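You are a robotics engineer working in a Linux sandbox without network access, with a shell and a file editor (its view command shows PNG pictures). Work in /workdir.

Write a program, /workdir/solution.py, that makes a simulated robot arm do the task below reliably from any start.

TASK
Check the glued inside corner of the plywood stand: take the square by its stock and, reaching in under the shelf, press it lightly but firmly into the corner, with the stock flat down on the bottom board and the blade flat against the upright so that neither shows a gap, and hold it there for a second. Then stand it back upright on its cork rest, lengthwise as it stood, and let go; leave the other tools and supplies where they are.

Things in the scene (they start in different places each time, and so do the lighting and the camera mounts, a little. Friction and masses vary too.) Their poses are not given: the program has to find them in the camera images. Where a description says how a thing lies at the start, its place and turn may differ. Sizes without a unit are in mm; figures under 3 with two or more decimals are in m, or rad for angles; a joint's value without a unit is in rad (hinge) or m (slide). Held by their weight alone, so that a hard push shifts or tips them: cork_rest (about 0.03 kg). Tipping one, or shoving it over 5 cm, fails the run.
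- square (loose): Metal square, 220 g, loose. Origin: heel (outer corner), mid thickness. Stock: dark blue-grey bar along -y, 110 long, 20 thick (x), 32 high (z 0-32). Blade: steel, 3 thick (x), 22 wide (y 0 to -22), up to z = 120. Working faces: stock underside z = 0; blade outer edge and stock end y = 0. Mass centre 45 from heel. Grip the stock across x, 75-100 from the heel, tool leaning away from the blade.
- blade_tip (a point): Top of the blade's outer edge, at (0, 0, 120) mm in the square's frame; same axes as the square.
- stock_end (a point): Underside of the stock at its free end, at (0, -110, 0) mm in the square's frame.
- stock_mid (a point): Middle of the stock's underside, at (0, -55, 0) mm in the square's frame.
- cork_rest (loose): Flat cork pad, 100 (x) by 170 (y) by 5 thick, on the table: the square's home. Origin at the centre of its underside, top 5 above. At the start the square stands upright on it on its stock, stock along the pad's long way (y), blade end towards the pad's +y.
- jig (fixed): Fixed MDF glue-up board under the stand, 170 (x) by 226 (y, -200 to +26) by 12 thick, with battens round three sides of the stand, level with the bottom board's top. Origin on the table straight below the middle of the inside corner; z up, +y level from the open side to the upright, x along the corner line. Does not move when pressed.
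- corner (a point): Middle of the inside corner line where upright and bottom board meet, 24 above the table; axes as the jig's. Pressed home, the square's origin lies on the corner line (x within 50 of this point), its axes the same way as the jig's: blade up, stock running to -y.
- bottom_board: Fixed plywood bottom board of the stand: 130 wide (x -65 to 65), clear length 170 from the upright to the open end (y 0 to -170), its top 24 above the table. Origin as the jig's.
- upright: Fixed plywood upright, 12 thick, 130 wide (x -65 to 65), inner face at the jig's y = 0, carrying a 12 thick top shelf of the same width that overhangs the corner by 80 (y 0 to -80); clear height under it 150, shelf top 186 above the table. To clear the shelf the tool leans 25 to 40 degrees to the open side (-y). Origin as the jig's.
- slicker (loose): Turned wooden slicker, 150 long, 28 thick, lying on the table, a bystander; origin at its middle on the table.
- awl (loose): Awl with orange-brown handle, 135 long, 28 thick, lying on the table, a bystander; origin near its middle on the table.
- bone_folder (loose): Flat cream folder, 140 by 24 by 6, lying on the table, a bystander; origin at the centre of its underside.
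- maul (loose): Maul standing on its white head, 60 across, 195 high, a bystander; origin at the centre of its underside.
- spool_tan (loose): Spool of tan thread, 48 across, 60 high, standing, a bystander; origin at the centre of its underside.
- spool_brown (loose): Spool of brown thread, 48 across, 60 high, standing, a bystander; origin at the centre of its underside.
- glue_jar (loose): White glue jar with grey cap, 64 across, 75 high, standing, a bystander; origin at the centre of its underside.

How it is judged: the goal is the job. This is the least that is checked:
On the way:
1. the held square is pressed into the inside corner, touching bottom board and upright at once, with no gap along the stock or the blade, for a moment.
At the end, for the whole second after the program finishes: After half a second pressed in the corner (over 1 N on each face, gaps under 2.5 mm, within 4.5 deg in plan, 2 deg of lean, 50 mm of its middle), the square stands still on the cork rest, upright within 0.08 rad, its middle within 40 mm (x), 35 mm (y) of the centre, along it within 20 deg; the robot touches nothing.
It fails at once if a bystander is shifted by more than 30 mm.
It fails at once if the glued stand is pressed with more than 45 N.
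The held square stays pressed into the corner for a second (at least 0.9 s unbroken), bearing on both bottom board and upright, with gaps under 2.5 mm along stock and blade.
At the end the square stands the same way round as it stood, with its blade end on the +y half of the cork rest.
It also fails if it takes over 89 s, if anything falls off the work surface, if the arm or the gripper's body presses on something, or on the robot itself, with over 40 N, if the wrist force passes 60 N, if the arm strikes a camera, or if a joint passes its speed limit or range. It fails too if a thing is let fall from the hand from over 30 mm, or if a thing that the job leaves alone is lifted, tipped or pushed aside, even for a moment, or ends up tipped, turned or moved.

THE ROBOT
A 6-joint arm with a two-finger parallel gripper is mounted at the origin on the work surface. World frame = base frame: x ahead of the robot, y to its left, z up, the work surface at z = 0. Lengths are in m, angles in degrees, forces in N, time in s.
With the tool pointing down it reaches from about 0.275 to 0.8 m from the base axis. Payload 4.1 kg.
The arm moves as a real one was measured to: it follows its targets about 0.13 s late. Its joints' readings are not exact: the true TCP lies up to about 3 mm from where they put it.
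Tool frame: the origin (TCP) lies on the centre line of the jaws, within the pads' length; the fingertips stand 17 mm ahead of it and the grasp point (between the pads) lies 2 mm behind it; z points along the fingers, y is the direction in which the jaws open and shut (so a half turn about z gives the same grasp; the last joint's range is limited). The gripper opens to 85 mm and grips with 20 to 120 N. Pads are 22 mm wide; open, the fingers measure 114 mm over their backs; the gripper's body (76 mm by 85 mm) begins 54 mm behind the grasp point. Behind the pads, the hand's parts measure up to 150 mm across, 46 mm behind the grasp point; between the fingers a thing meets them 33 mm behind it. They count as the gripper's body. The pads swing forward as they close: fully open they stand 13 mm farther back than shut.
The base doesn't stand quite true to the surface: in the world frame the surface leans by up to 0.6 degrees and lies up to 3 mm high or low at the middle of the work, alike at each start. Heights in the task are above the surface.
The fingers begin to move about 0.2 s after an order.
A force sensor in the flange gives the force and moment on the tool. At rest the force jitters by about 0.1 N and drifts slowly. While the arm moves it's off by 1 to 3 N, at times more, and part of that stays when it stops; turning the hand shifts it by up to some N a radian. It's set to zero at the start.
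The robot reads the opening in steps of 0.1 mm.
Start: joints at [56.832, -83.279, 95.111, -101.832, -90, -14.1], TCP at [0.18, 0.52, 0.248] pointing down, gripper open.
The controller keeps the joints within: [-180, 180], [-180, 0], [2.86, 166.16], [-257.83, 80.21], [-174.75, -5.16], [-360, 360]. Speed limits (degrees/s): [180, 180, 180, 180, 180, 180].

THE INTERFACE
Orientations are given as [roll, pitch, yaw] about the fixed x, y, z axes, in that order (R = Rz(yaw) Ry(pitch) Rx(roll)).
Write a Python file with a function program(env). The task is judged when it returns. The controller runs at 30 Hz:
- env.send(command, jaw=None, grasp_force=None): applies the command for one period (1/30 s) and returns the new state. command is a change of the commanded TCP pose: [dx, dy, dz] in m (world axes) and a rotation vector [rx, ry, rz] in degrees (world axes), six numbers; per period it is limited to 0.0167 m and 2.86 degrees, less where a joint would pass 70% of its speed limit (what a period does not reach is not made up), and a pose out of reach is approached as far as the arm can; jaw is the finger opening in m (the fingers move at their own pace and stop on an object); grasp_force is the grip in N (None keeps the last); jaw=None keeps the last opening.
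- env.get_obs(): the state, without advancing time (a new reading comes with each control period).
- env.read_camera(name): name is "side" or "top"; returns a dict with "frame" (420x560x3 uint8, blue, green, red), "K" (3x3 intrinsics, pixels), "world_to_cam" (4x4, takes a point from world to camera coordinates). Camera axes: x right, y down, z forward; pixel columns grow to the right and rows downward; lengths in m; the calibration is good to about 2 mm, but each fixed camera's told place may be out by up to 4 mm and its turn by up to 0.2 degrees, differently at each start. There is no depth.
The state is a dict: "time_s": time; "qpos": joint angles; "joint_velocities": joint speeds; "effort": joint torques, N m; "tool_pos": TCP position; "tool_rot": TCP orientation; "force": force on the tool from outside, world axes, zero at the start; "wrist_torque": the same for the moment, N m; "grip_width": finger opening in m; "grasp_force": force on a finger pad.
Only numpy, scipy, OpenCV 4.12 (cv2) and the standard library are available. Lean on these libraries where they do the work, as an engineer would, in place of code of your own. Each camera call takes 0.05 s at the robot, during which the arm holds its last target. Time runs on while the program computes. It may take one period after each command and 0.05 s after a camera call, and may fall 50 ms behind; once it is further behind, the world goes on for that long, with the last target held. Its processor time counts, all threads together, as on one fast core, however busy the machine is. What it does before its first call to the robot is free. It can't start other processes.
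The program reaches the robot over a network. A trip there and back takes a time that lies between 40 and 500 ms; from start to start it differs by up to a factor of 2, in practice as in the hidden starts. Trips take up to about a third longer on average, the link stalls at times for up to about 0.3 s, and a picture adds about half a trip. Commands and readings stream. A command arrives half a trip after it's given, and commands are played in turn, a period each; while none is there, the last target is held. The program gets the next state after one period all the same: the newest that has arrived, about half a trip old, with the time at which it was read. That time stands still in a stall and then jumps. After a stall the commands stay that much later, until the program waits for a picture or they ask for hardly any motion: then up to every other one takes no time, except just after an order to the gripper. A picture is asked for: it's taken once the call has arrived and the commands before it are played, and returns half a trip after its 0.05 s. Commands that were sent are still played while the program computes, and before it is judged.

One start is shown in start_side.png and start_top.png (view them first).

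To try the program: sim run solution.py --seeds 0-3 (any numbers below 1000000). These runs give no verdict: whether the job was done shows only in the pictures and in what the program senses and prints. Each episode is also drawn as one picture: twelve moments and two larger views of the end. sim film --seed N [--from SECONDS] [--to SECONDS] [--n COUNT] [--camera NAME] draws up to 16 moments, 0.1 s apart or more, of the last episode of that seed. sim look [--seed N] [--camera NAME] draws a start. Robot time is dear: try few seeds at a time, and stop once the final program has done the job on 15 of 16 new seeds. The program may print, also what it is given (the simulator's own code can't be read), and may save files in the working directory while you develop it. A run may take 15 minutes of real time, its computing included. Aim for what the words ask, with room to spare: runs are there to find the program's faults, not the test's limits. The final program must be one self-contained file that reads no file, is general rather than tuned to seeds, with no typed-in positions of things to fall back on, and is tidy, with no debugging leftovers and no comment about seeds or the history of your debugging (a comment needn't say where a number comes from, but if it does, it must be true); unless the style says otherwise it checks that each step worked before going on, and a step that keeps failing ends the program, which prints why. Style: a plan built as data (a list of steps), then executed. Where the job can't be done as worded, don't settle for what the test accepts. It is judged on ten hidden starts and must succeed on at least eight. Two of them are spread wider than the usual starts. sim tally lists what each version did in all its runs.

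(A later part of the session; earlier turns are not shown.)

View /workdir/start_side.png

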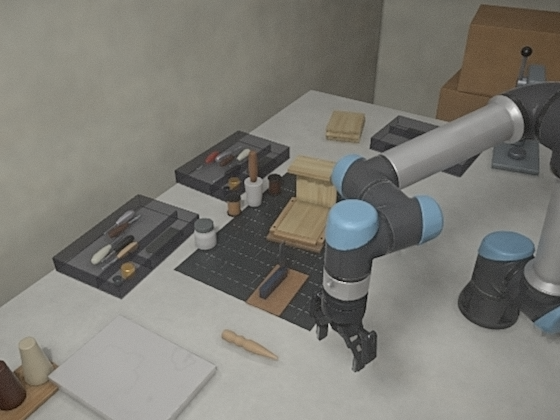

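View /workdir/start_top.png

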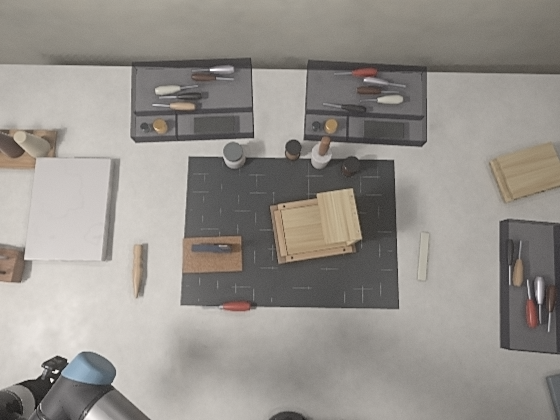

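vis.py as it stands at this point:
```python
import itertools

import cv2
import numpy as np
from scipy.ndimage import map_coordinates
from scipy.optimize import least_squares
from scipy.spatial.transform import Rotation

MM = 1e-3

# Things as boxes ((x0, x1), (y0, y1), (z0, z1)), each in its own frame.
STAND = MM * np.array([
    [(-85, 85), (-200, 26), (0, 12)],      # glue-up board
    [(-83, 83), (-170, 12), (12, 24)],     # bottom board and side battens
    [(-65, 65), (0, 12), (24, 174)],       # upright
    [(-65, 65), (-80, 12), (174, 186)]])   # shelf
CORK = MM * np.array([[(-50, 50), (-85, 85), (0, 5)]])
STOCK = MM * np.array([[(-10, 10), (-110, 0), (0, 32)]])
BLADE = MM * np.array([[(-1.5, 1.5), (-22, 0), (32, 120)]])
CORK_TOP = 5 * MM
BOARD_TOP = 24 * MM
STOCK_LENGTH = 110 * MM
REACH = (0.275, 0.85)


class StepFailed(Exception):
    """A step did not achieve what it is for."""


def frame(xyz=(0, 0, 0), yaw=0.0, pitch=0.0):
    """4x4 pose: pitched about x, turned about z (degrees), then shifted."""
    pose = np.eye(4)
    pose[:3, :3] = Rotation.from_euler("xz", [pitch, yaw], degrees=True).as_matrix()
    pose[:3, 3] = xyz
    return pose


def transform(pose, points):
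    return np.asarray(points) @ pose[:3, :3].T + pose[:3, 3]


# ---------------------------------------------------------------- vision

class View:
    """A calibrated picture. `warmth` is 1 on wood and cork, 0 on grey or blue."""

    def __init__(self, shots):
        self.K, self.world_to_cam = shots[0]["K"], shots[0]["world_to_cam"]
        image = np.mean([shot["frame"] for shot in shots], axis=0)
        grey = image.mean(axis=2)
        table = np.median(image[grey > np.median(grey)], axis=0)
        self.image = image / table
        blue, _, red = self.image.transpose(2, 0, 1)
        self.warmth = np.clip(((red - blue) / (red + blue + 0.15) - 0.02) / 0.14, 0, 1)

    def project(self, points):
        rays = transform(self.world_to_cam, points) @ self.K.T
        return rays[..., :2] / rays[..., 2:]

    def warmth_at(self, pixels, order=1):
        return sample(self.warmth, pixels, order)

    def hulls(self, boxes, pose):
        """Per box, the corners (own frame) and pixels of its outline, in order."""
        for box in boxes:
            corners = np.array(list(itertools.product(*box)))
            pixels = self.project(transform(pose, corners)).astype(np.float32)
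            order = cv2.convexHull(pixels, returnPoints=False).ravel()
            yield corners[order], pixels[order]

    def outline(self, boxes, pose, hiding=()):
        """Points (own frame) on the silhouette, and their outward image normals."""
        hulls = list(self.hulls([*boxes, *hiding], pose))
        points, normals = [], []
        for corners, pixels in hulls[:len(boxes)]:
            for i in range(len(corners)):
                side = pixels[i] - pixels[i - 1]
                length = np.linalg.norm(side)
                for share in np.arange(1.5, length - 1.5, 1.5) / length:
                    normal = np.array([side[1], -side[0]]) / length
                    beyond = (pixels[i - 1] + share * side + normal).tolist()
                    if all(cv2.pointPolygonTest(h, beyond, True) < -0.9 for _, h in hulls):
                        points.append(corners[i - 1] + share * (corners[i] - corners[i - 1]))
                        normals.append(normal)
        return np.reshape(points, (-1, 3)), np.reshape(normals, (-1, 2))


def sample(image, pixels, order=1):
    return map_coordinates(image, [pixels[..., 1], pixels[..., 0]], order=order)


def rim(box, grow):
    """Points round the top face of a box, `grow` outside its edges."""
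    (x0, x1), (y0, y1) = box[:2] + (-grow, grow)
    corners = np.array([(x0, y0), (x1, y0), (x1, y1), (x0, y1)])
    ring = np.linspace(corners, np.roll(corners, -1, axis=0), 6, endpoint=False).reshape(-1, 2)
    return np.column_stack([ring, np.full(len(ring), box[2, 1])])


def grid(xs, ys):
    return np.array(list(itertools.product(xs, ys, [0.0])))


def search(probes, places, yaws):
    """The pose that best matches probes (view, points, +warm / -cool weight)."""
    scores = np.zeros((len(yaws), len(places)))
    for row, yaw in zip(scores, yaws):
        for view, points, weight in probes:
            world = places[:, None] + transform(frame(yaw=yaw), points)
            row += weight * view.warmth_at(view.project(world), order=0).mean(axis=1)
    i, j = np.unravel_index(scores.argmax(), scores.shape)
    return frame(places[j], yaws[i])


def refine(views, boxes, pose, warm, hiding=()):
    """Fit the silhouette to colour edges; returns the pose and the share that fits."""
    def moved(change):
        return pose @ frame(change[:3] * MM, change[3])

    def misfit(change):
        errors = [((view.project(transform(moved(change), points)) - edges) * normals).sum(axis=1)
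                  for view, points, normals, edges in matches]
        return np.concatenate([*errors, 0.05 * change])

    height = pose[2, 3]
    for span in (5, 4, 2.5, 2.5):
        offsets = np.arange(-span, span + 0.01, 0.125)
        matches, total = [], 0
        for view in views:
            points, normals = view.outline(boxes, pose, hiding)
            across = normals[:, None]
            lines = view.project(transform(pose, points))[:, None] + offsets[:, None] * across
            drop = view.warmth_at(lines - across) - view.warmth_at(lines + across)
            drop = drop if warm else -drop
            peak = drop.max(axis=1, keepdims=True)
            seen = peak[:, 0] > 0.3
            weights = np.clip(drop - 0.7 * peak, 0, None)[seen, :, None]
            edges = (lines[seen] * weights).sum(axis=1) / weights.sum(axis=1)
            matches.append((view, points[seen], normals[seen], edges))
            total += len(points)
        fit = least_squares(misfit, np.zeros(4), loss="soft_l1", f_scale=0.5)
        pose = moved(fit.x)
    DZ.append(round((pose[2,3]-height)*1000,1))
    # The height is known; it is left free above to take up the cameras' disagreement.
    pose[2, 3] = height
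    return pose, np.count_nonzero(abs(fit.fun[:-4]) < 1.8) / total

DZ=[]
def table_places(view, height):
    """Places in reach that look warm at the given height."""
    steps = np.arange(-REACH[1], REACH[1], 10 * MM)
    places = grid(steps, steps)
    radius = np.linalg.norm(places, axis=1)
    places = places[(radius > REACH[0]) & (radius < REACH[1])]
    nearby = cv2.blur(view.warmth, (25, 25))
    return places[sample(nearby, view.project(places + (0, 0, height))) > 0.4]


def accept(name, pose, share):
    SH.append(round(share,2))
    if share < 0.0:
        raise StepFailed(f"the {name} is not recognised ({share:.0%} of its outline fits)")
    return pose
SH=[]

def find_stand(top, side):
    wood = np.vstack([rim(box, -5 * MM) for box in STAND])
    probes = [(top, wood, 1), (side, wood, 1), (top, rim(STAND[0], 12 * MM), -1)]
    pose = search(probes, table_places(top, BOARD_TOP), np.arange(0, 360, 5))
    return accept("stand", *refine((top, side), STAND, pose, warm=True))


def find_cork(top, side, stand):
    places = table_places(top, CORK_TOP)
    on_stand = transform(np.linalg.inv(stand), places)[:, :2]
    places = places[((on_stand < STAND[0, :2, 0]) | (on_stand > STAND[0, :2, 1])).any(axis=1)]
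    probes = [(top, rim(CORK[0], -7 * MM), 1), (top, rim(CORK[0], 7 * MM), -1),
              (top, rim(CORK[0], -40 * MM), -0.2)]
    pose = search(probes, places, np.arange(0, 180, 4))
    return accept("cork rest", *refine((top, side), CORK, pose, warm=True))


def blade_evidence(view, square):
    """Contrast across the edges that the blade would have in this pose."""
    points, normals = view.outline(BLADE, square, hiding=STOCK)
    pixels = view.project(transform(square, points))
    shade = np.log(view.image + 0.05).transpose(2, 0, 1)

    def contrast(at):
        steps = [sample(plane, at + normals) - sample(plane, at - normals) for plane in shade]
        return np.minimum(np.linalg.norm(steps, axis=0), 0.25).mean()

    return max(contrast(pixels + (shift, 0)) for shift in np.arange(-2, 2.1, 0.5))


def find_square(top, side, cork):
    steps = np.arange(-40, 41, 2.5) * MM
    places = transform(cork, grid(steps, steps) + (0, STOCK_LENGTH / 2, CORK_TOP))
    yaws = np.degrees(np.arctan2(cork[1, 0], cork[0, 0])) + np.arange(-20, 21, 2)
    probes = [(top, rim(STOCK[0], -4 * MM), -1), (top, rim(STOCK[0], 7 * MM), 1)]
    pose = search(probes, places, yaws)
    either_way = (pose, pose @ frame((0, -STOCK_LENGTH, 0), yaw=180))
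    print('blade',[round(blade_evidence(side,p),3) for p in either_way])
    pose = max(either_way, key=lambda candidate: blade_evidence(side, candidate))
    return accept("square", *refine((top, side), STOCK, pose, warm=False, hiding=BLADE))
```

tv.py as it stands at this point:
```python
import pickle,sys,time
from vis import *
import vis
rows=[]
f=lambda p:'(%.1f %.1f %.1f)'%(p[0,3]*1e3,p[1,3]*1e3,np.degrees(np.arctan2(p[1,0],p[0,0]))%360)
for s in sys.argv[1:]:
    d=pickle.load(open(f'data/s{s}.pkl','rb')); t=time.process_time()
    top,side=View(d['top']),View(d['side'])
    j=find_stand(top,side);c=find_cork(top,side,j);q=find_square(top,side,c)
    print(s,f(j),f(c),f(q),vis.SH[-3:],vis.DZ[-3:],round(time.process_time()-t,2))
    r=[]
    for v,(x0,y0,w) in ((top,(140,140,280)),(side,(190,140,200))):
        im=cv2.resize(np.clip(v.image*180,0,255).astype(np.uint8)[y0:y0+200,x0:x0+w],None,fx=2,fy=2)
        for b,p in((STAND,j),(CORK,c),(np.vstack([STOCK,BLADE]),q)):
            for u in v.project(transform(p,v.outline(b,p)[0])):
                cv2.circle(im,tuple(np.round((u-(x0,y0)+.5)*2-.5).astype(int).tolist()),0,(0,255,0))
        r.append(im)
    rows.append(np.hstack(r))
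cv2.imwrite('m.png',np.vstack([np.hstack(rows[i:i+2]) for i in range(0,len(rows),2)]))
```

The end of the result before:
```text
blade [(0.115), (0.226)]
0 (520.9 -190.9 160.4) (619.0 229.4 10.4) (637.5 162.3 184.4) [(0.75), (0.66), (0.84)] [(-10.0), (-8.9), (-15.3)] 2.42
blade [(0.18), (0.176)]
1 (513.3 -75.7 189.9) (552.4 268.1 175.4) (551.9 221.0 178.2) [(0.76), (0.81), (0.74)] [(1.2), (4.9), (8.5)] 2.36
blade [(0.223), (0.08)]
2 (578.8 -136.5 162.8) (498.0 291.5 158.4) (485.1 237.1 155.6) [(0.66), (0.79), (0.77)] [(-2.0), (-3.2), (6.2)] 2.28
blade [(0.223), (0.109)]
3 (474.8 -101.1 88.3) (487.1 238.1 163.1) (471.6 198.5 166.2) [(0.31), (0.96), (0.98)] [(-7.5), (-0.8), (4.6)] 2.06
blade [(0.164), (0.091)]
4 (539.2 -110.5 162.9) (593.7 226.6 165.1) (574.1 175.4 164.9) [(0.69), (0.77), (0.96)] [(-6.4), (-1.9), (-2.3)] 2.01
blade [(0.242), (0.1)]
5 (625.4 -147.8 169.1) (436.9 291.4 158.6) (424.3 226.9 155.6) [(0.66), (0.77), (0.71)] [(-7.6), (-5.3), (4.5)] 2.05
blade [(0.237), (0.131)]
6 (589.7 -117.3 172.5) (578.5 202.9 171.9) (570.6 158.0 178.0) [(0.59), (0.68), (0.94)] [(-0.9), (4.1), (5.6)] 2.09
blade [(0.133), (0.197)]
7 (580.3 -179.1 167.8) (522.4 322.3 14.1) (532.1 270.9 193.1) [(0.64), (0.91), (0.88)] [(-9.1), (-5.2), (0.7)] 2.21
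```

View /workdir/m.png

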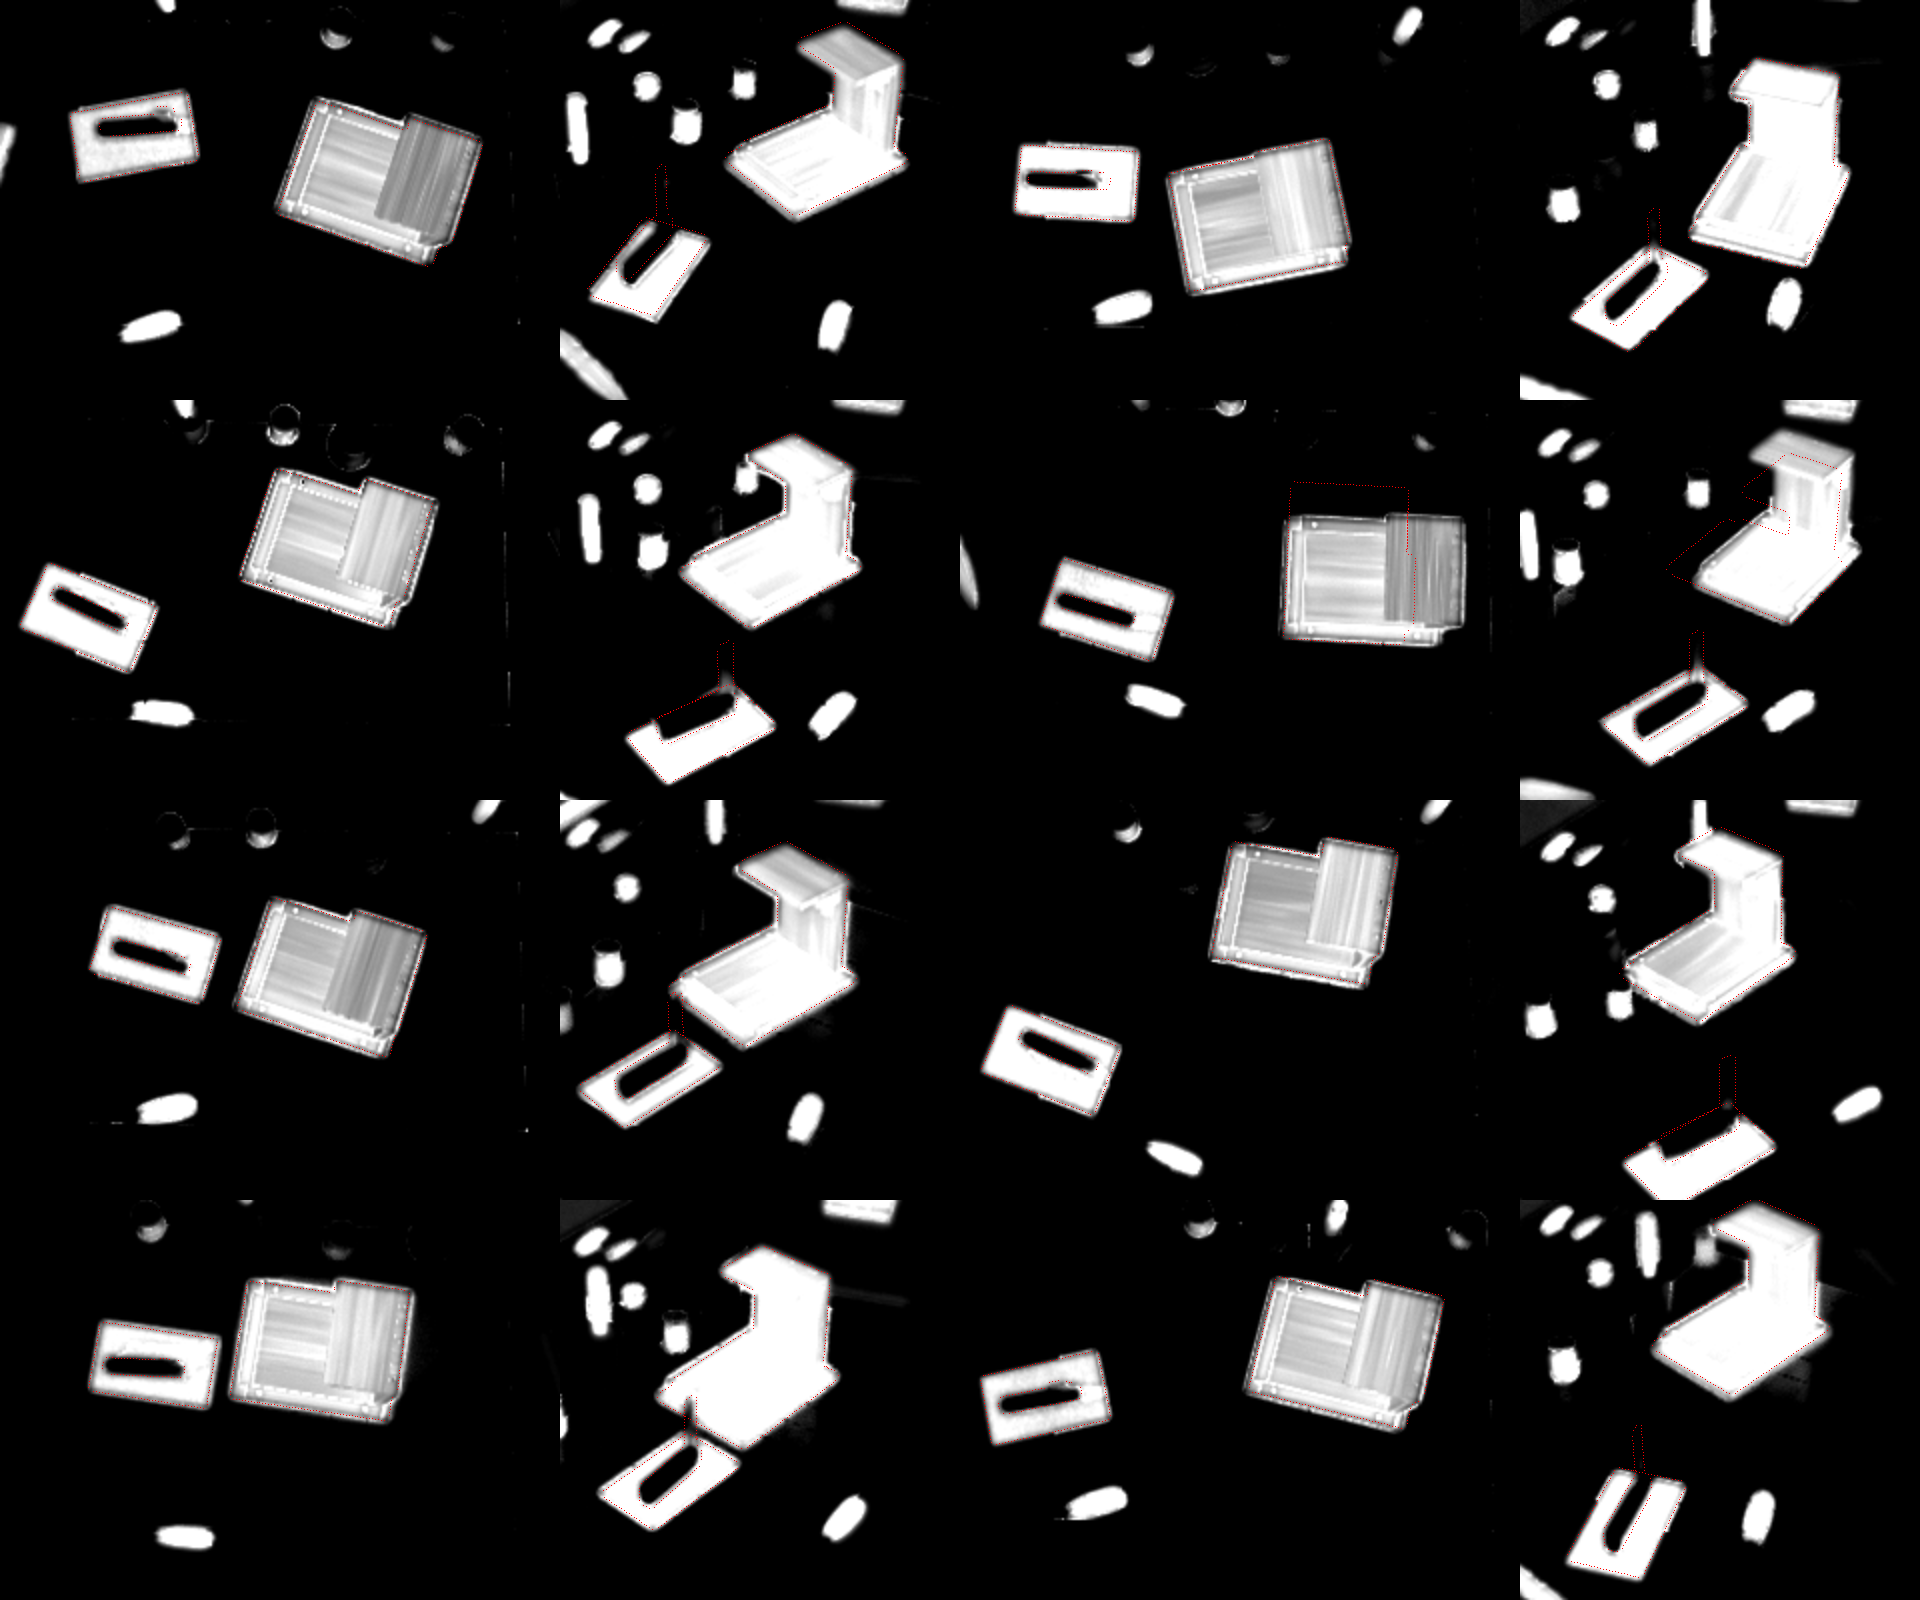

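```bash
cd /workdir; python3 - <<'E'
s=open('vis.py').read()
s=s.replace('''        self.image = image / table
        blue, _, red = self.image.transpose(2, 0, 1)
        self.warmth = np.clip(((red - blue) / (red + blue + 0.15) - 0.02) / 0.14, 0, 1)
''','''        self.image = image / table
        self.brightness = self.image.mean(axis=2)
        self.redness = self.image[..., 2] - self.image[..., 0]
        self.warmth = np.clip((self.redness - 0.06) / 0.08, 0, 1)
        self.shift = np.zeros(2)  # estimated calibration error, pixels
''')
s=s.replace("rays[..., 2:]\n","rays[..., 2:] + self.shift\n")
s=s.replace('''    def warmth_at(self, pixels, order=1):
        return sample(self.warmth, pixels, order)

''','')
s=s.replace("view.warmth_at(view.project(world), order=0)","sample(view.warmth, view.project(world), order=0)")
a=s.index('def refine'); b=s.index('def table_places')
s=s[:a]+'''def match_edges(view, pixels, normals, span):
    """Along each normal, the edge from warm to cool; also which normals have one."""
    across = normals[:, None]
    lines = pixels[:, None] + np.arange(-span, span + 0.01, 0.125)[:, None] * across
    drop = sample(view.redness, lines - 1.5 * across) - sample(view.redness, lines + 1.5 * across)
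    # Colour says which edge it is; brightness is sharper and says just where.
    step = sample(view.brightness, lines - across / 2) - sample(view.brightness, lines + across / 2)
    strength = drop * (abs(step) + 0.1)
    seen = drop.max(axis=1) > 0.05
    weights = np.clip(strength - 0.7 * strength.max(axis=1, keepdims=True), 0, None)[seen, :, None]
    return (lines[seen] * weights).sum(axis=1) / weights.sum(axis=1), seen


def refine(views, boxes, pose, warm, hiding=()):
    """Fit the silhouette (and the views' shifts) to edges: the pose, the share that fits."""
    def moved(change):
        return pose @ frame((change[0] * MM, change[1] * MM, 0), change[2])

    def edge_errors(change):
        shifts, trial = change[3:].reshape(-1, 2), moved(change)
        return np.concatenate([
            ((view.project(transform(trial, points)) + shift - edges) * normals).sum(axis=1)
            for view, shift, (points, normals, edges) in zip(views, shifts, matches)])

    def misfit(change):
        shifts = change[3:] + np.concatenate([view.shift for view in views])
        return np.concatenate([edge_errors(change), 0.3 * shifts, 0.005 * change[:3]])

    for span in (5, 4, 2.5, 2.5):
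        matches, total = [], 0
        for view in views:
            points, normals = view.outline(boxes, pose, hiding)
            pixels = view.project(transform(pose, points))
            edges, seen = match_edges(view, pixels, normals if warm else -normals, span)
            matches.append((points[seen], normals[seen], edges))
            total += len(points)
        change = least_squares(misfit, np.zeros(3 + 2 * len(views)), loss="soft_l1", f_scale=0.5).x
        share = np.count_nonzero(abs(edge_errors(change)) < 1.5) / total
        pose = moved(change)
        for view, shift in zip(views, change[3:].reshape(-1, 2)):
            view.shift += shift
    DZ.append(np.round([v.shift for v in views],1).ravel().tolist())
    return pose, share

DZ=[]
'''+s[b:]
a=s.index('def blade_evidence')
s=s[:a]+'''def blade_evidence(top, side, square):
    """How well the pictures show a blade at the heel of this pose."""
    # From the side, the blade's two long edges are upright lines in the picture.
    shade = np.log(side.brightness + 0.05)
    across, down = (abs(cv2.Sobel(shade, -1, *axis, scale=0.25)) for axis in ((1, 0), (0, 1)))
    upright = np.clip(across - 2 * down, 0, 0.15)
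    pixels = side.project(transform(square, side.outline(BLADE, square, hiding=STOCK)[0]))
    lines = max(sample(upright, pixels + (du, 0)).mean() for du in np.arange(-1.5, 1.6, 0.5))
    # From above, it breaks the even colour of the stock's top.
    spine = np.linspace((0, -5 * MM, STOCK[0, 2, 1]), (0, -105 * MM, STOCK[0, 2, 1]), 51)
    pixels = top.project(transform(square, spine))
    colours = np.array([sample(plane, pixels) for plane in (top.brightness, top.redness)]).T
    patch = abs(colours[:10] - np.median(colours, axis=0)).sum(axis=1).mean()
    print('   blade %.3f %.3f'%(lines,patch))
    return lines + min(patch, 0.15)


def find_square(top, side, cork):
    steps = np.arange(-40, 41, 2.5) * MM
    middles = transform(cork, grid(steps, steps) + (0, 0, CORK_TOP))
    yaws = np.degrees(np.arctan2(cork[1, 0], cork[0, 0])) + np.arange(-20, 21, 2)
    to_heel = frame((0, STOCK_LENGTH / 2, 0))
    probes = [(top, transform(to_heel, rim(STOCK[0], -3 * MM)), -1),
              (top, transform(to_heel, rim(STOCK[0], 5 * MM)), 1)]
    pose = search(probes, middles, yaws) @ to_heel
    pose, _ = refine((top, side), STOCK, pose, warm=False)
    either_way = (pose, pose @ frame((0, -STOCK_LENGTH, 0), yaw=180))
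    pose = max(either_way, key=lambda candidate: blade_evidence(top, side, candidate))
    return accept("square", *refine((top, side), STOCK, pose, warm=False, hiding=BLADE))
'''
open('vis.py','w').write(s)
E
OPENBLAS_NUM_THREADS=1 python3 tv.py 0 1 2 3 4 5 6 7 | sed 's/np.float64//g'
```

View /workdir/m.png

```text
   blade 0.008 0.044
   blade 0.102 0.133
0 (529.7 -196.5 160.3) (621.6 230.9 10.3) (630.0 159.2 184.0) [(0.99), (0.98), (0.97)] [[-0.3, 0.3, 1.9, 3.0], [-2.9, -0.4, 0.3, 4.2], [-2.9, -0.7, 0.0, 4.0]] 2.35
   blade 0.042 0.258
   blade 0.005 0.027
1 (526.8 -103.3 189.6) (561.5 264.3 176.3) (550.8 219.7 176.7) [(1.0), (0.99), (0.99)] [[-2.4, 2.5, 0.6, 1.1], [-3.4, 0.1, -1.7, 1.5], [-2.6, -0.2, -1.3, 0.7]] 2.34
   blade 0.087 0.147
   blade 0.004 0.031
2 (583.5 -150.9 162.4) (494.4 298.1 159.7) (485.4 233.0 154.7) [(0.98), (0.91), (0.97)] [[1.9, -1.6, -0.9, -1.5], [-1.8, 1.0, -0.6, 2.6], [-0.9, 0.5, -0.4, 1.7]] 2.4
   blade 0.090 0.146
   blade 0.010 0.027
3 (541.1 -219.7 178.0) (491.2 241.0 164.6) (477.7 188.9 165.6) [(0.94), (1.0), (1.0)] [[0.3, 1.3, 1.1, 0.3], [-3.8, 2.1, 0.4, 3.7], [-3.2, 1.8, 0.4, 3.2]] 2.26
   blade 0.041 0.151
   blade 0.006 0.033
4 (551.4 -116.8 162.1) (604.5 223.7 165.3) (573.7 170.2 165.0) [(0.98), (0.96), (1.0)] [[-1.8, 2.7, 2.3, 3.1], [-2.9, 0.3, -0.2, 3.4], [-1.8, -0.1, 0.1, 2.5]] 1.99
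   blade 0.094 0.140
   blade 0.013 0.028
5 (641.9 -158.8 168.4) (436.9 293.8 159.5) (424.7 224.2 155.7) [(0.9), (0.87), (0.96)] [[0.5, -0.2, -0.6, 0.7], [-0.7, 1.0, -0.3, 2.1], [-0.4, 0.8, -0.4, 1.8]] 2.03
   blade 0.069 0.181
   blade 0.007 0.024
6 (592.8 -121.8 171.6) (583.9 196.1 172.1) (570.9 154.2 177.3) [(0.98), (0.99), (0.99)] [[-1.9, 1.5, -0.8, 1.3], [-1.2, -0.5, -1.5, 0.9], [-0.8, -0.5, -1.0, 0.6]] 2.19
   blade 0.021 0.044
   blade 0.071 0.161
7 (582.9 -180.3 166.7) (524.3 324.4 15.1) (528.8 267.1 191.7) [(0.99), (0.98), (1.0)] [[0.4, 1.0, 0.3, 1.8], [-0.8, 0.4, -0.6, 2.2], [-0.9, 0.1, -1.0, 2.1]] 2.15
```

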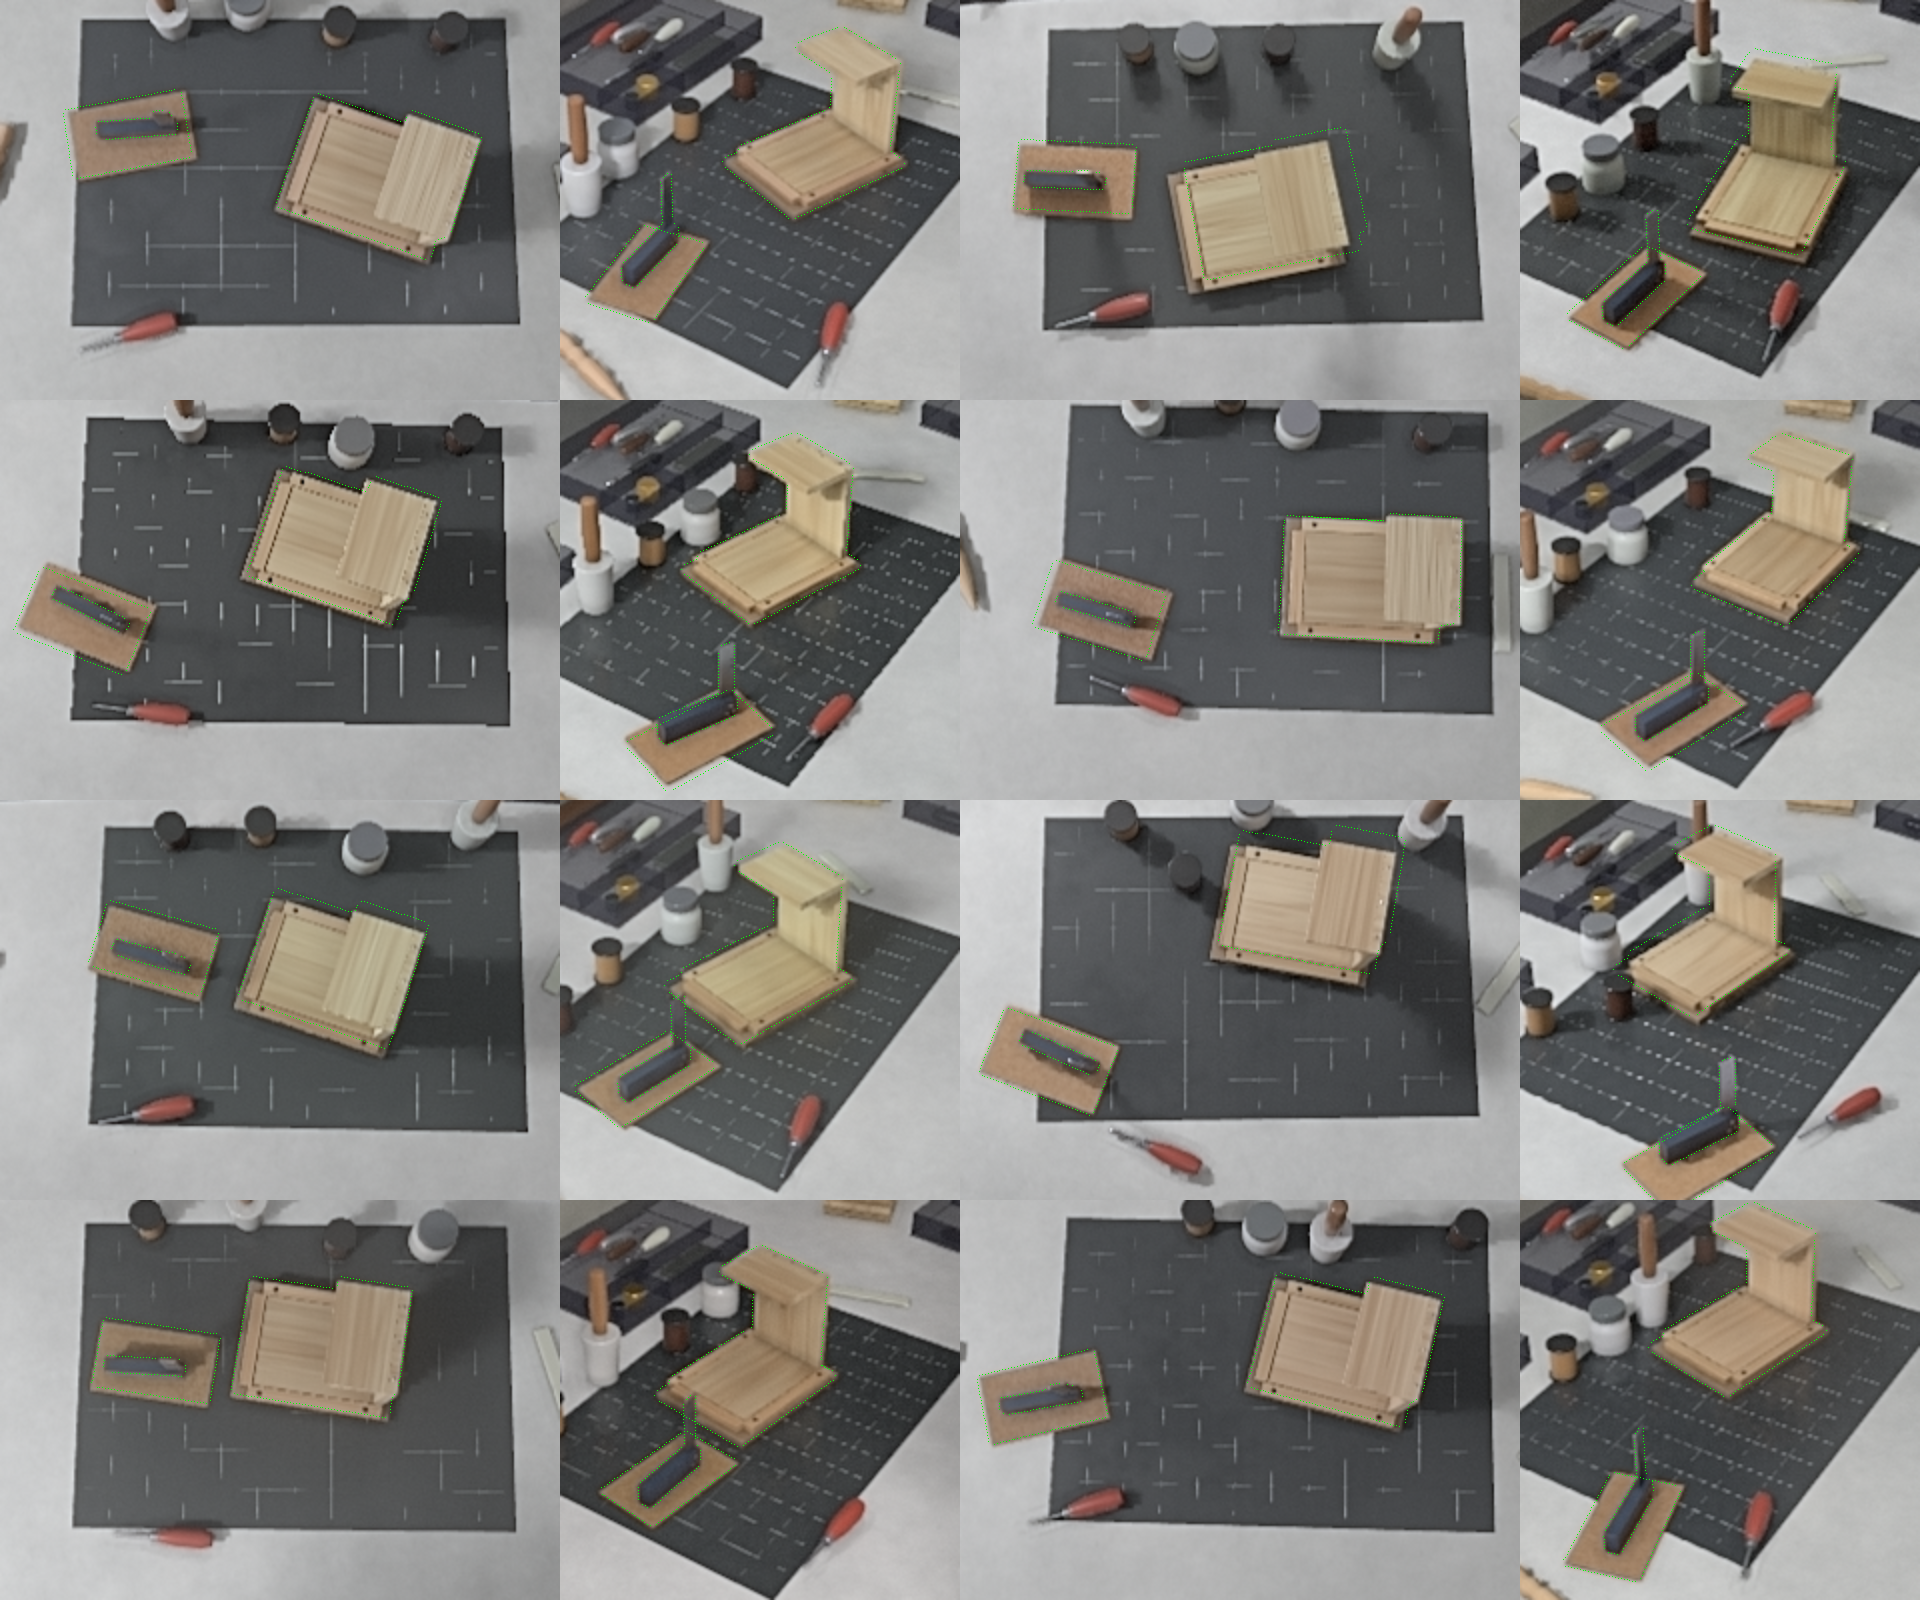

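```bash
cd /workdir; python3 - <<'E'
s=open('vis.py').read()
s=s.replace("        self.shift = np.zeros(2)  # estimated calibration error, pixels\n","").replace(" + self.shift","")
a=s.index('def refine'); b=s.index('def table_places')
s=s[:a]+'''def refine(name, views, boxes, poses, warm, hiding=()):
    """Fit the silhouette to edges. The views share the turn, but each has its own
    place for the thing, as their calibrations disagree by some millimetres."""
    def moved(change):
        return [pose @ frame((dx * MM, dy * MM, 0), yaw=change[0])
                for pose, (dx, dy) in zip(poses, change[1:].reshape(-1, 2))]

    def edge_errors(change):
        return np.concatenate([
            ((view.project(transform(pose, points)) - edges) * normals).sum(axis=1)
            for view, pose, (points, normals, edges) in zip(views, moved(change), matches)])

    for span in (6, 4, 2.5, 2.5):
        matches, total = [], 0
        for view, pose in zip(views, poses):
            points, normals = view.outline(boxes, pose, hiding)
            pixels = view.project(transform(pose, points))
            edges, seen = match_edges(view, pixels, normals if warm else -normals, span)
            matches.append((points[seen], normals[seen], edges))
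            total += len(points)
        best = least_squares(lambda change: np.append(edge_errors(change), 0.1 * change),
                             np.zeros(1 + 2 * len(views)), loss="soft_l1", f_scale=0.5).x
        share = np.count_nonzero(abs(edge_errors(best)) < 1.5) / total
        poses = moved(best)
    SH.append(round(float(share),2))
    if share < 0.6:
        raise StepFailed(f"the {name} is not recognised ({share:.0%} of its outline fits)")
    return poses


def merge(views, boxes, poses):
    """The one pose, at the known height, that best explains the views' own poses."""
    middle = boxes[0].mean(axis=1)
    start = transform(poses[0], middle)
    pixels = [view.project(transform(pose, middle)) for view, pose in zip(views, poses)]

    def misfit(shift):
        errors = [view.project(start + shift * MM) - pixel for view, pixel in zip(views, pixels)]
        return np.append(errors, shift[2] / 4)

    dx, dy, _ = least_squares(misfit, np.zeros(3)).x
    DZ.append(np.round([dx,dy,_],1).tolist())
    return frame((dx * MM, dy * MM, 0)) @ poses[0]

DZ=[];SH=[]
'''+s[b:]
a=s.index('def accept'); b=s.index('def find_stand'); s=s[:a]+s[b:]
s=s.replace('''    return accept("stand", *refine((top, side), STAND, pose, warm=True))''','''    return merge(views, STAND, refine("stand", views, STAND, [pose, pose], warm=True))''')
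s=s.replace('''    return accept("cork rest", *refine((top, side), CORK, pose, warm=True))''','''    return merge(views, CORK, refine("cork rest", views, CORK, [pose, pose], warm=True))''')
s=s.replace("def find_stand(top, side):\n","def find_stand(views):\n    top, side = views\n")
s=s.replace("def find_cork(top, side, stand):\n","def find_cork(views, stand):\n    top = views[0]\n")
s=s.replace("def find_square(top, side, cork):\n","def find_square(views, cork):\n    top = views[0]\n")
s=s.replace('''def blade_evidence(top, side, square):
    """How well the pictures show a blade at the heel of this pose."""
''','''def blade_evidence(views, poses):
    """How well the pictures show a blade at the heel of a square so posed."""
    (top, side), (in_top, in_side) = views, poses
''').replace("transform(square, side.outline(BLADE, square,","transform(in_side, side.outline(BLADE, in_side,").replace("transform(square, spine)","transform(in_top, spine)")
a=s.index("    pose, _ = refine((top")
s=s[:a]+'''    poses = refine("square", views, STOCK, [pose, pose], warm=False)
    turned = [pose @ frame((0, -STOCK_LENGTH, 0), yaw=180) for pose in poses]
    lead = blade_evidence(views, poses) - blade_evidence(views, turned)
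    if abs(lead) < 0.015:
        raise StepFailed("cannot tell at which end of the stock the blade is")
    poses = refine("square", views, STOCK, poses if lead > 0 else turned, warm=False, hiding=BLADE)
    return merge(views, STOCK, poses)
'''
open('vis.py','w').write(s)
t=open('tv.py').read().replace("j=find_stand(top,side);c=find_cork(top,side,j);q=find_square(top,side,c)","V=top,side;j=find_stand(V);c=find_cork(V,j);q=find_square(V,c)").replace("SH[-3:]","SH[-4:]")
open('tv.py','w').write(t)
E
OPENBLAS_NUM_THREADS=1 python3 tv.py 0 1 2 3 4 5 6 7
```

View /workdir/m.png

```text
   blade 0.009 0.044
   blade 0.101 0.132
0 (523.6 -187.5 160.3) (617.5 232.2 10.2) (628.2 167.3 184.0) [0.99, 0.98, 0.91, 0.97] [[-2.5, -0.1, -3.7], [-3.2, 0.4, -3.7], [-3.8, -0.3, -3.3]] 1.88
   blade 0.042 0.258
   blade 0.005 0.028
1 (511.2 -74.8 189.9) (555.0 270.3 176.2) (551.1 225.9 176.8) [0.9, 0.99, 0.98, 0.99] [[0.8, -1.4, 4.3], [0.6, -1.0, 2.2], [-0.4, -1.1, 1.6]] 1.91
   blade 0.091 0.147
   blade 0.004 0.031
2 (579.4 -140.1 162.5) (499.4 293.8 159.8) (484.0 236.3 154.7) [0.99, 0.9, 0.94, 0.97] [[1.0, 0.8, -1.1], [0.5, 0.7, -0.8], [-0.1, 0.9, -1.5]] 2.06
   blade 0.093 0.145
   blade 0.010 0.029
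3 (535.0 -213.1 178.1) (487.9 240.3 164.5) (471.5 197.5 165.7) [0.95, 1.0, 0.99, 1.0] [[0.6, 0.1, 0.7], [0.3, 0.2, -0.0], [-1.1, -0.3, -0.5]] 2.08
   blade 0.040 0.149
   blade 0.007 0.034
4 (537.8 -106.5 162.3) (594.8 228.7 165.2) (571.7 175.6 165.0) [0.95, 0.97, 0.99, 1.0] [[-1.1, -0.1, -1.0], [-1.5, -0.1, -1.2], [-2.1, 0.0, -1.9]] 1.86
   blade 0.096 0.141
   blade 0.013 0.028
5 (623.3 -143.9 168.6) (437.8 293.8 159.4) (423.1 226.7 155.7) [0.92, 0.87, 0.9, 0.96] [[1.6, 1.2, -1.3], [0.5, 1.4, -1.7], [0.5, 1.5, -2.0]] 1.92
   blade 0.068 0.181
   blade 0.007 0.024
6 (590.1 -118.5 171.6) (580.9 201.8 172.1) (572.2 156.9 177.4) [0.98, 0.99, 0.98, 0.99] [[0.7, 0.1, 0.6], [1.2, 0.4, 0.4], [-0.0, 0.3, -0.5]] 2.08
   blade 0.021 0.045
   blade 0.069 0.161
7 (577.4 -172.8 166.8) (522.0 325.2 15.0) (528.7 271.1 191.8) [0.99, 0.98, 0.97, 1.0] [[0.8, 0.9, -1.9], [0.4, 2.0, -2.7], [0.1, 1.5, -2.2]] 1.85
```

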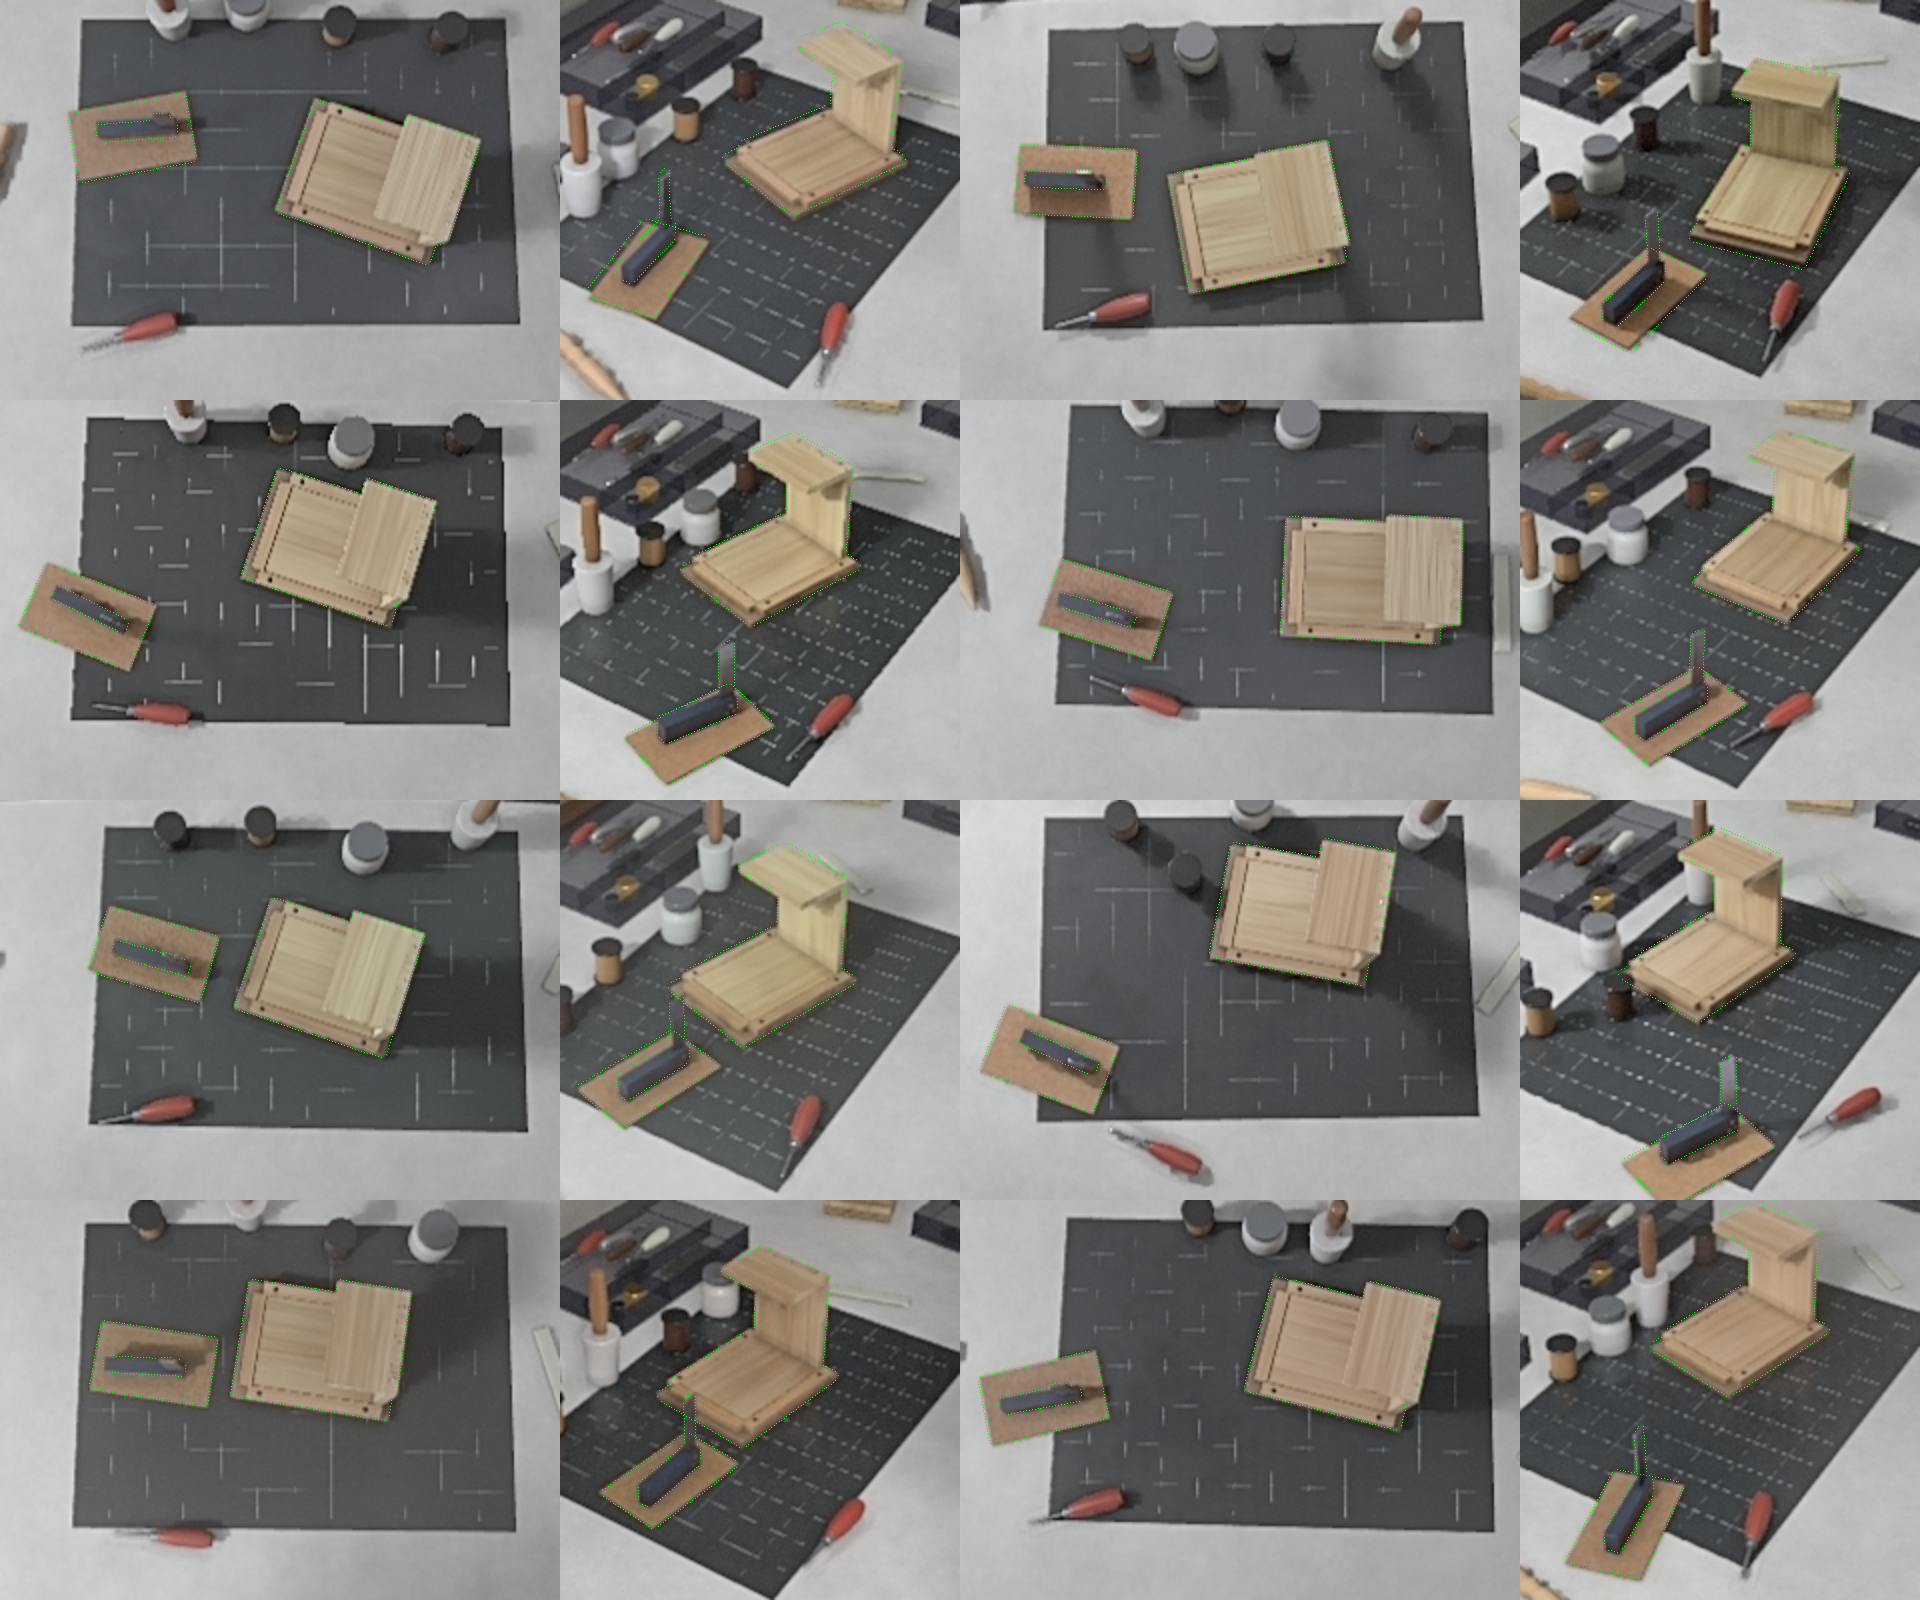

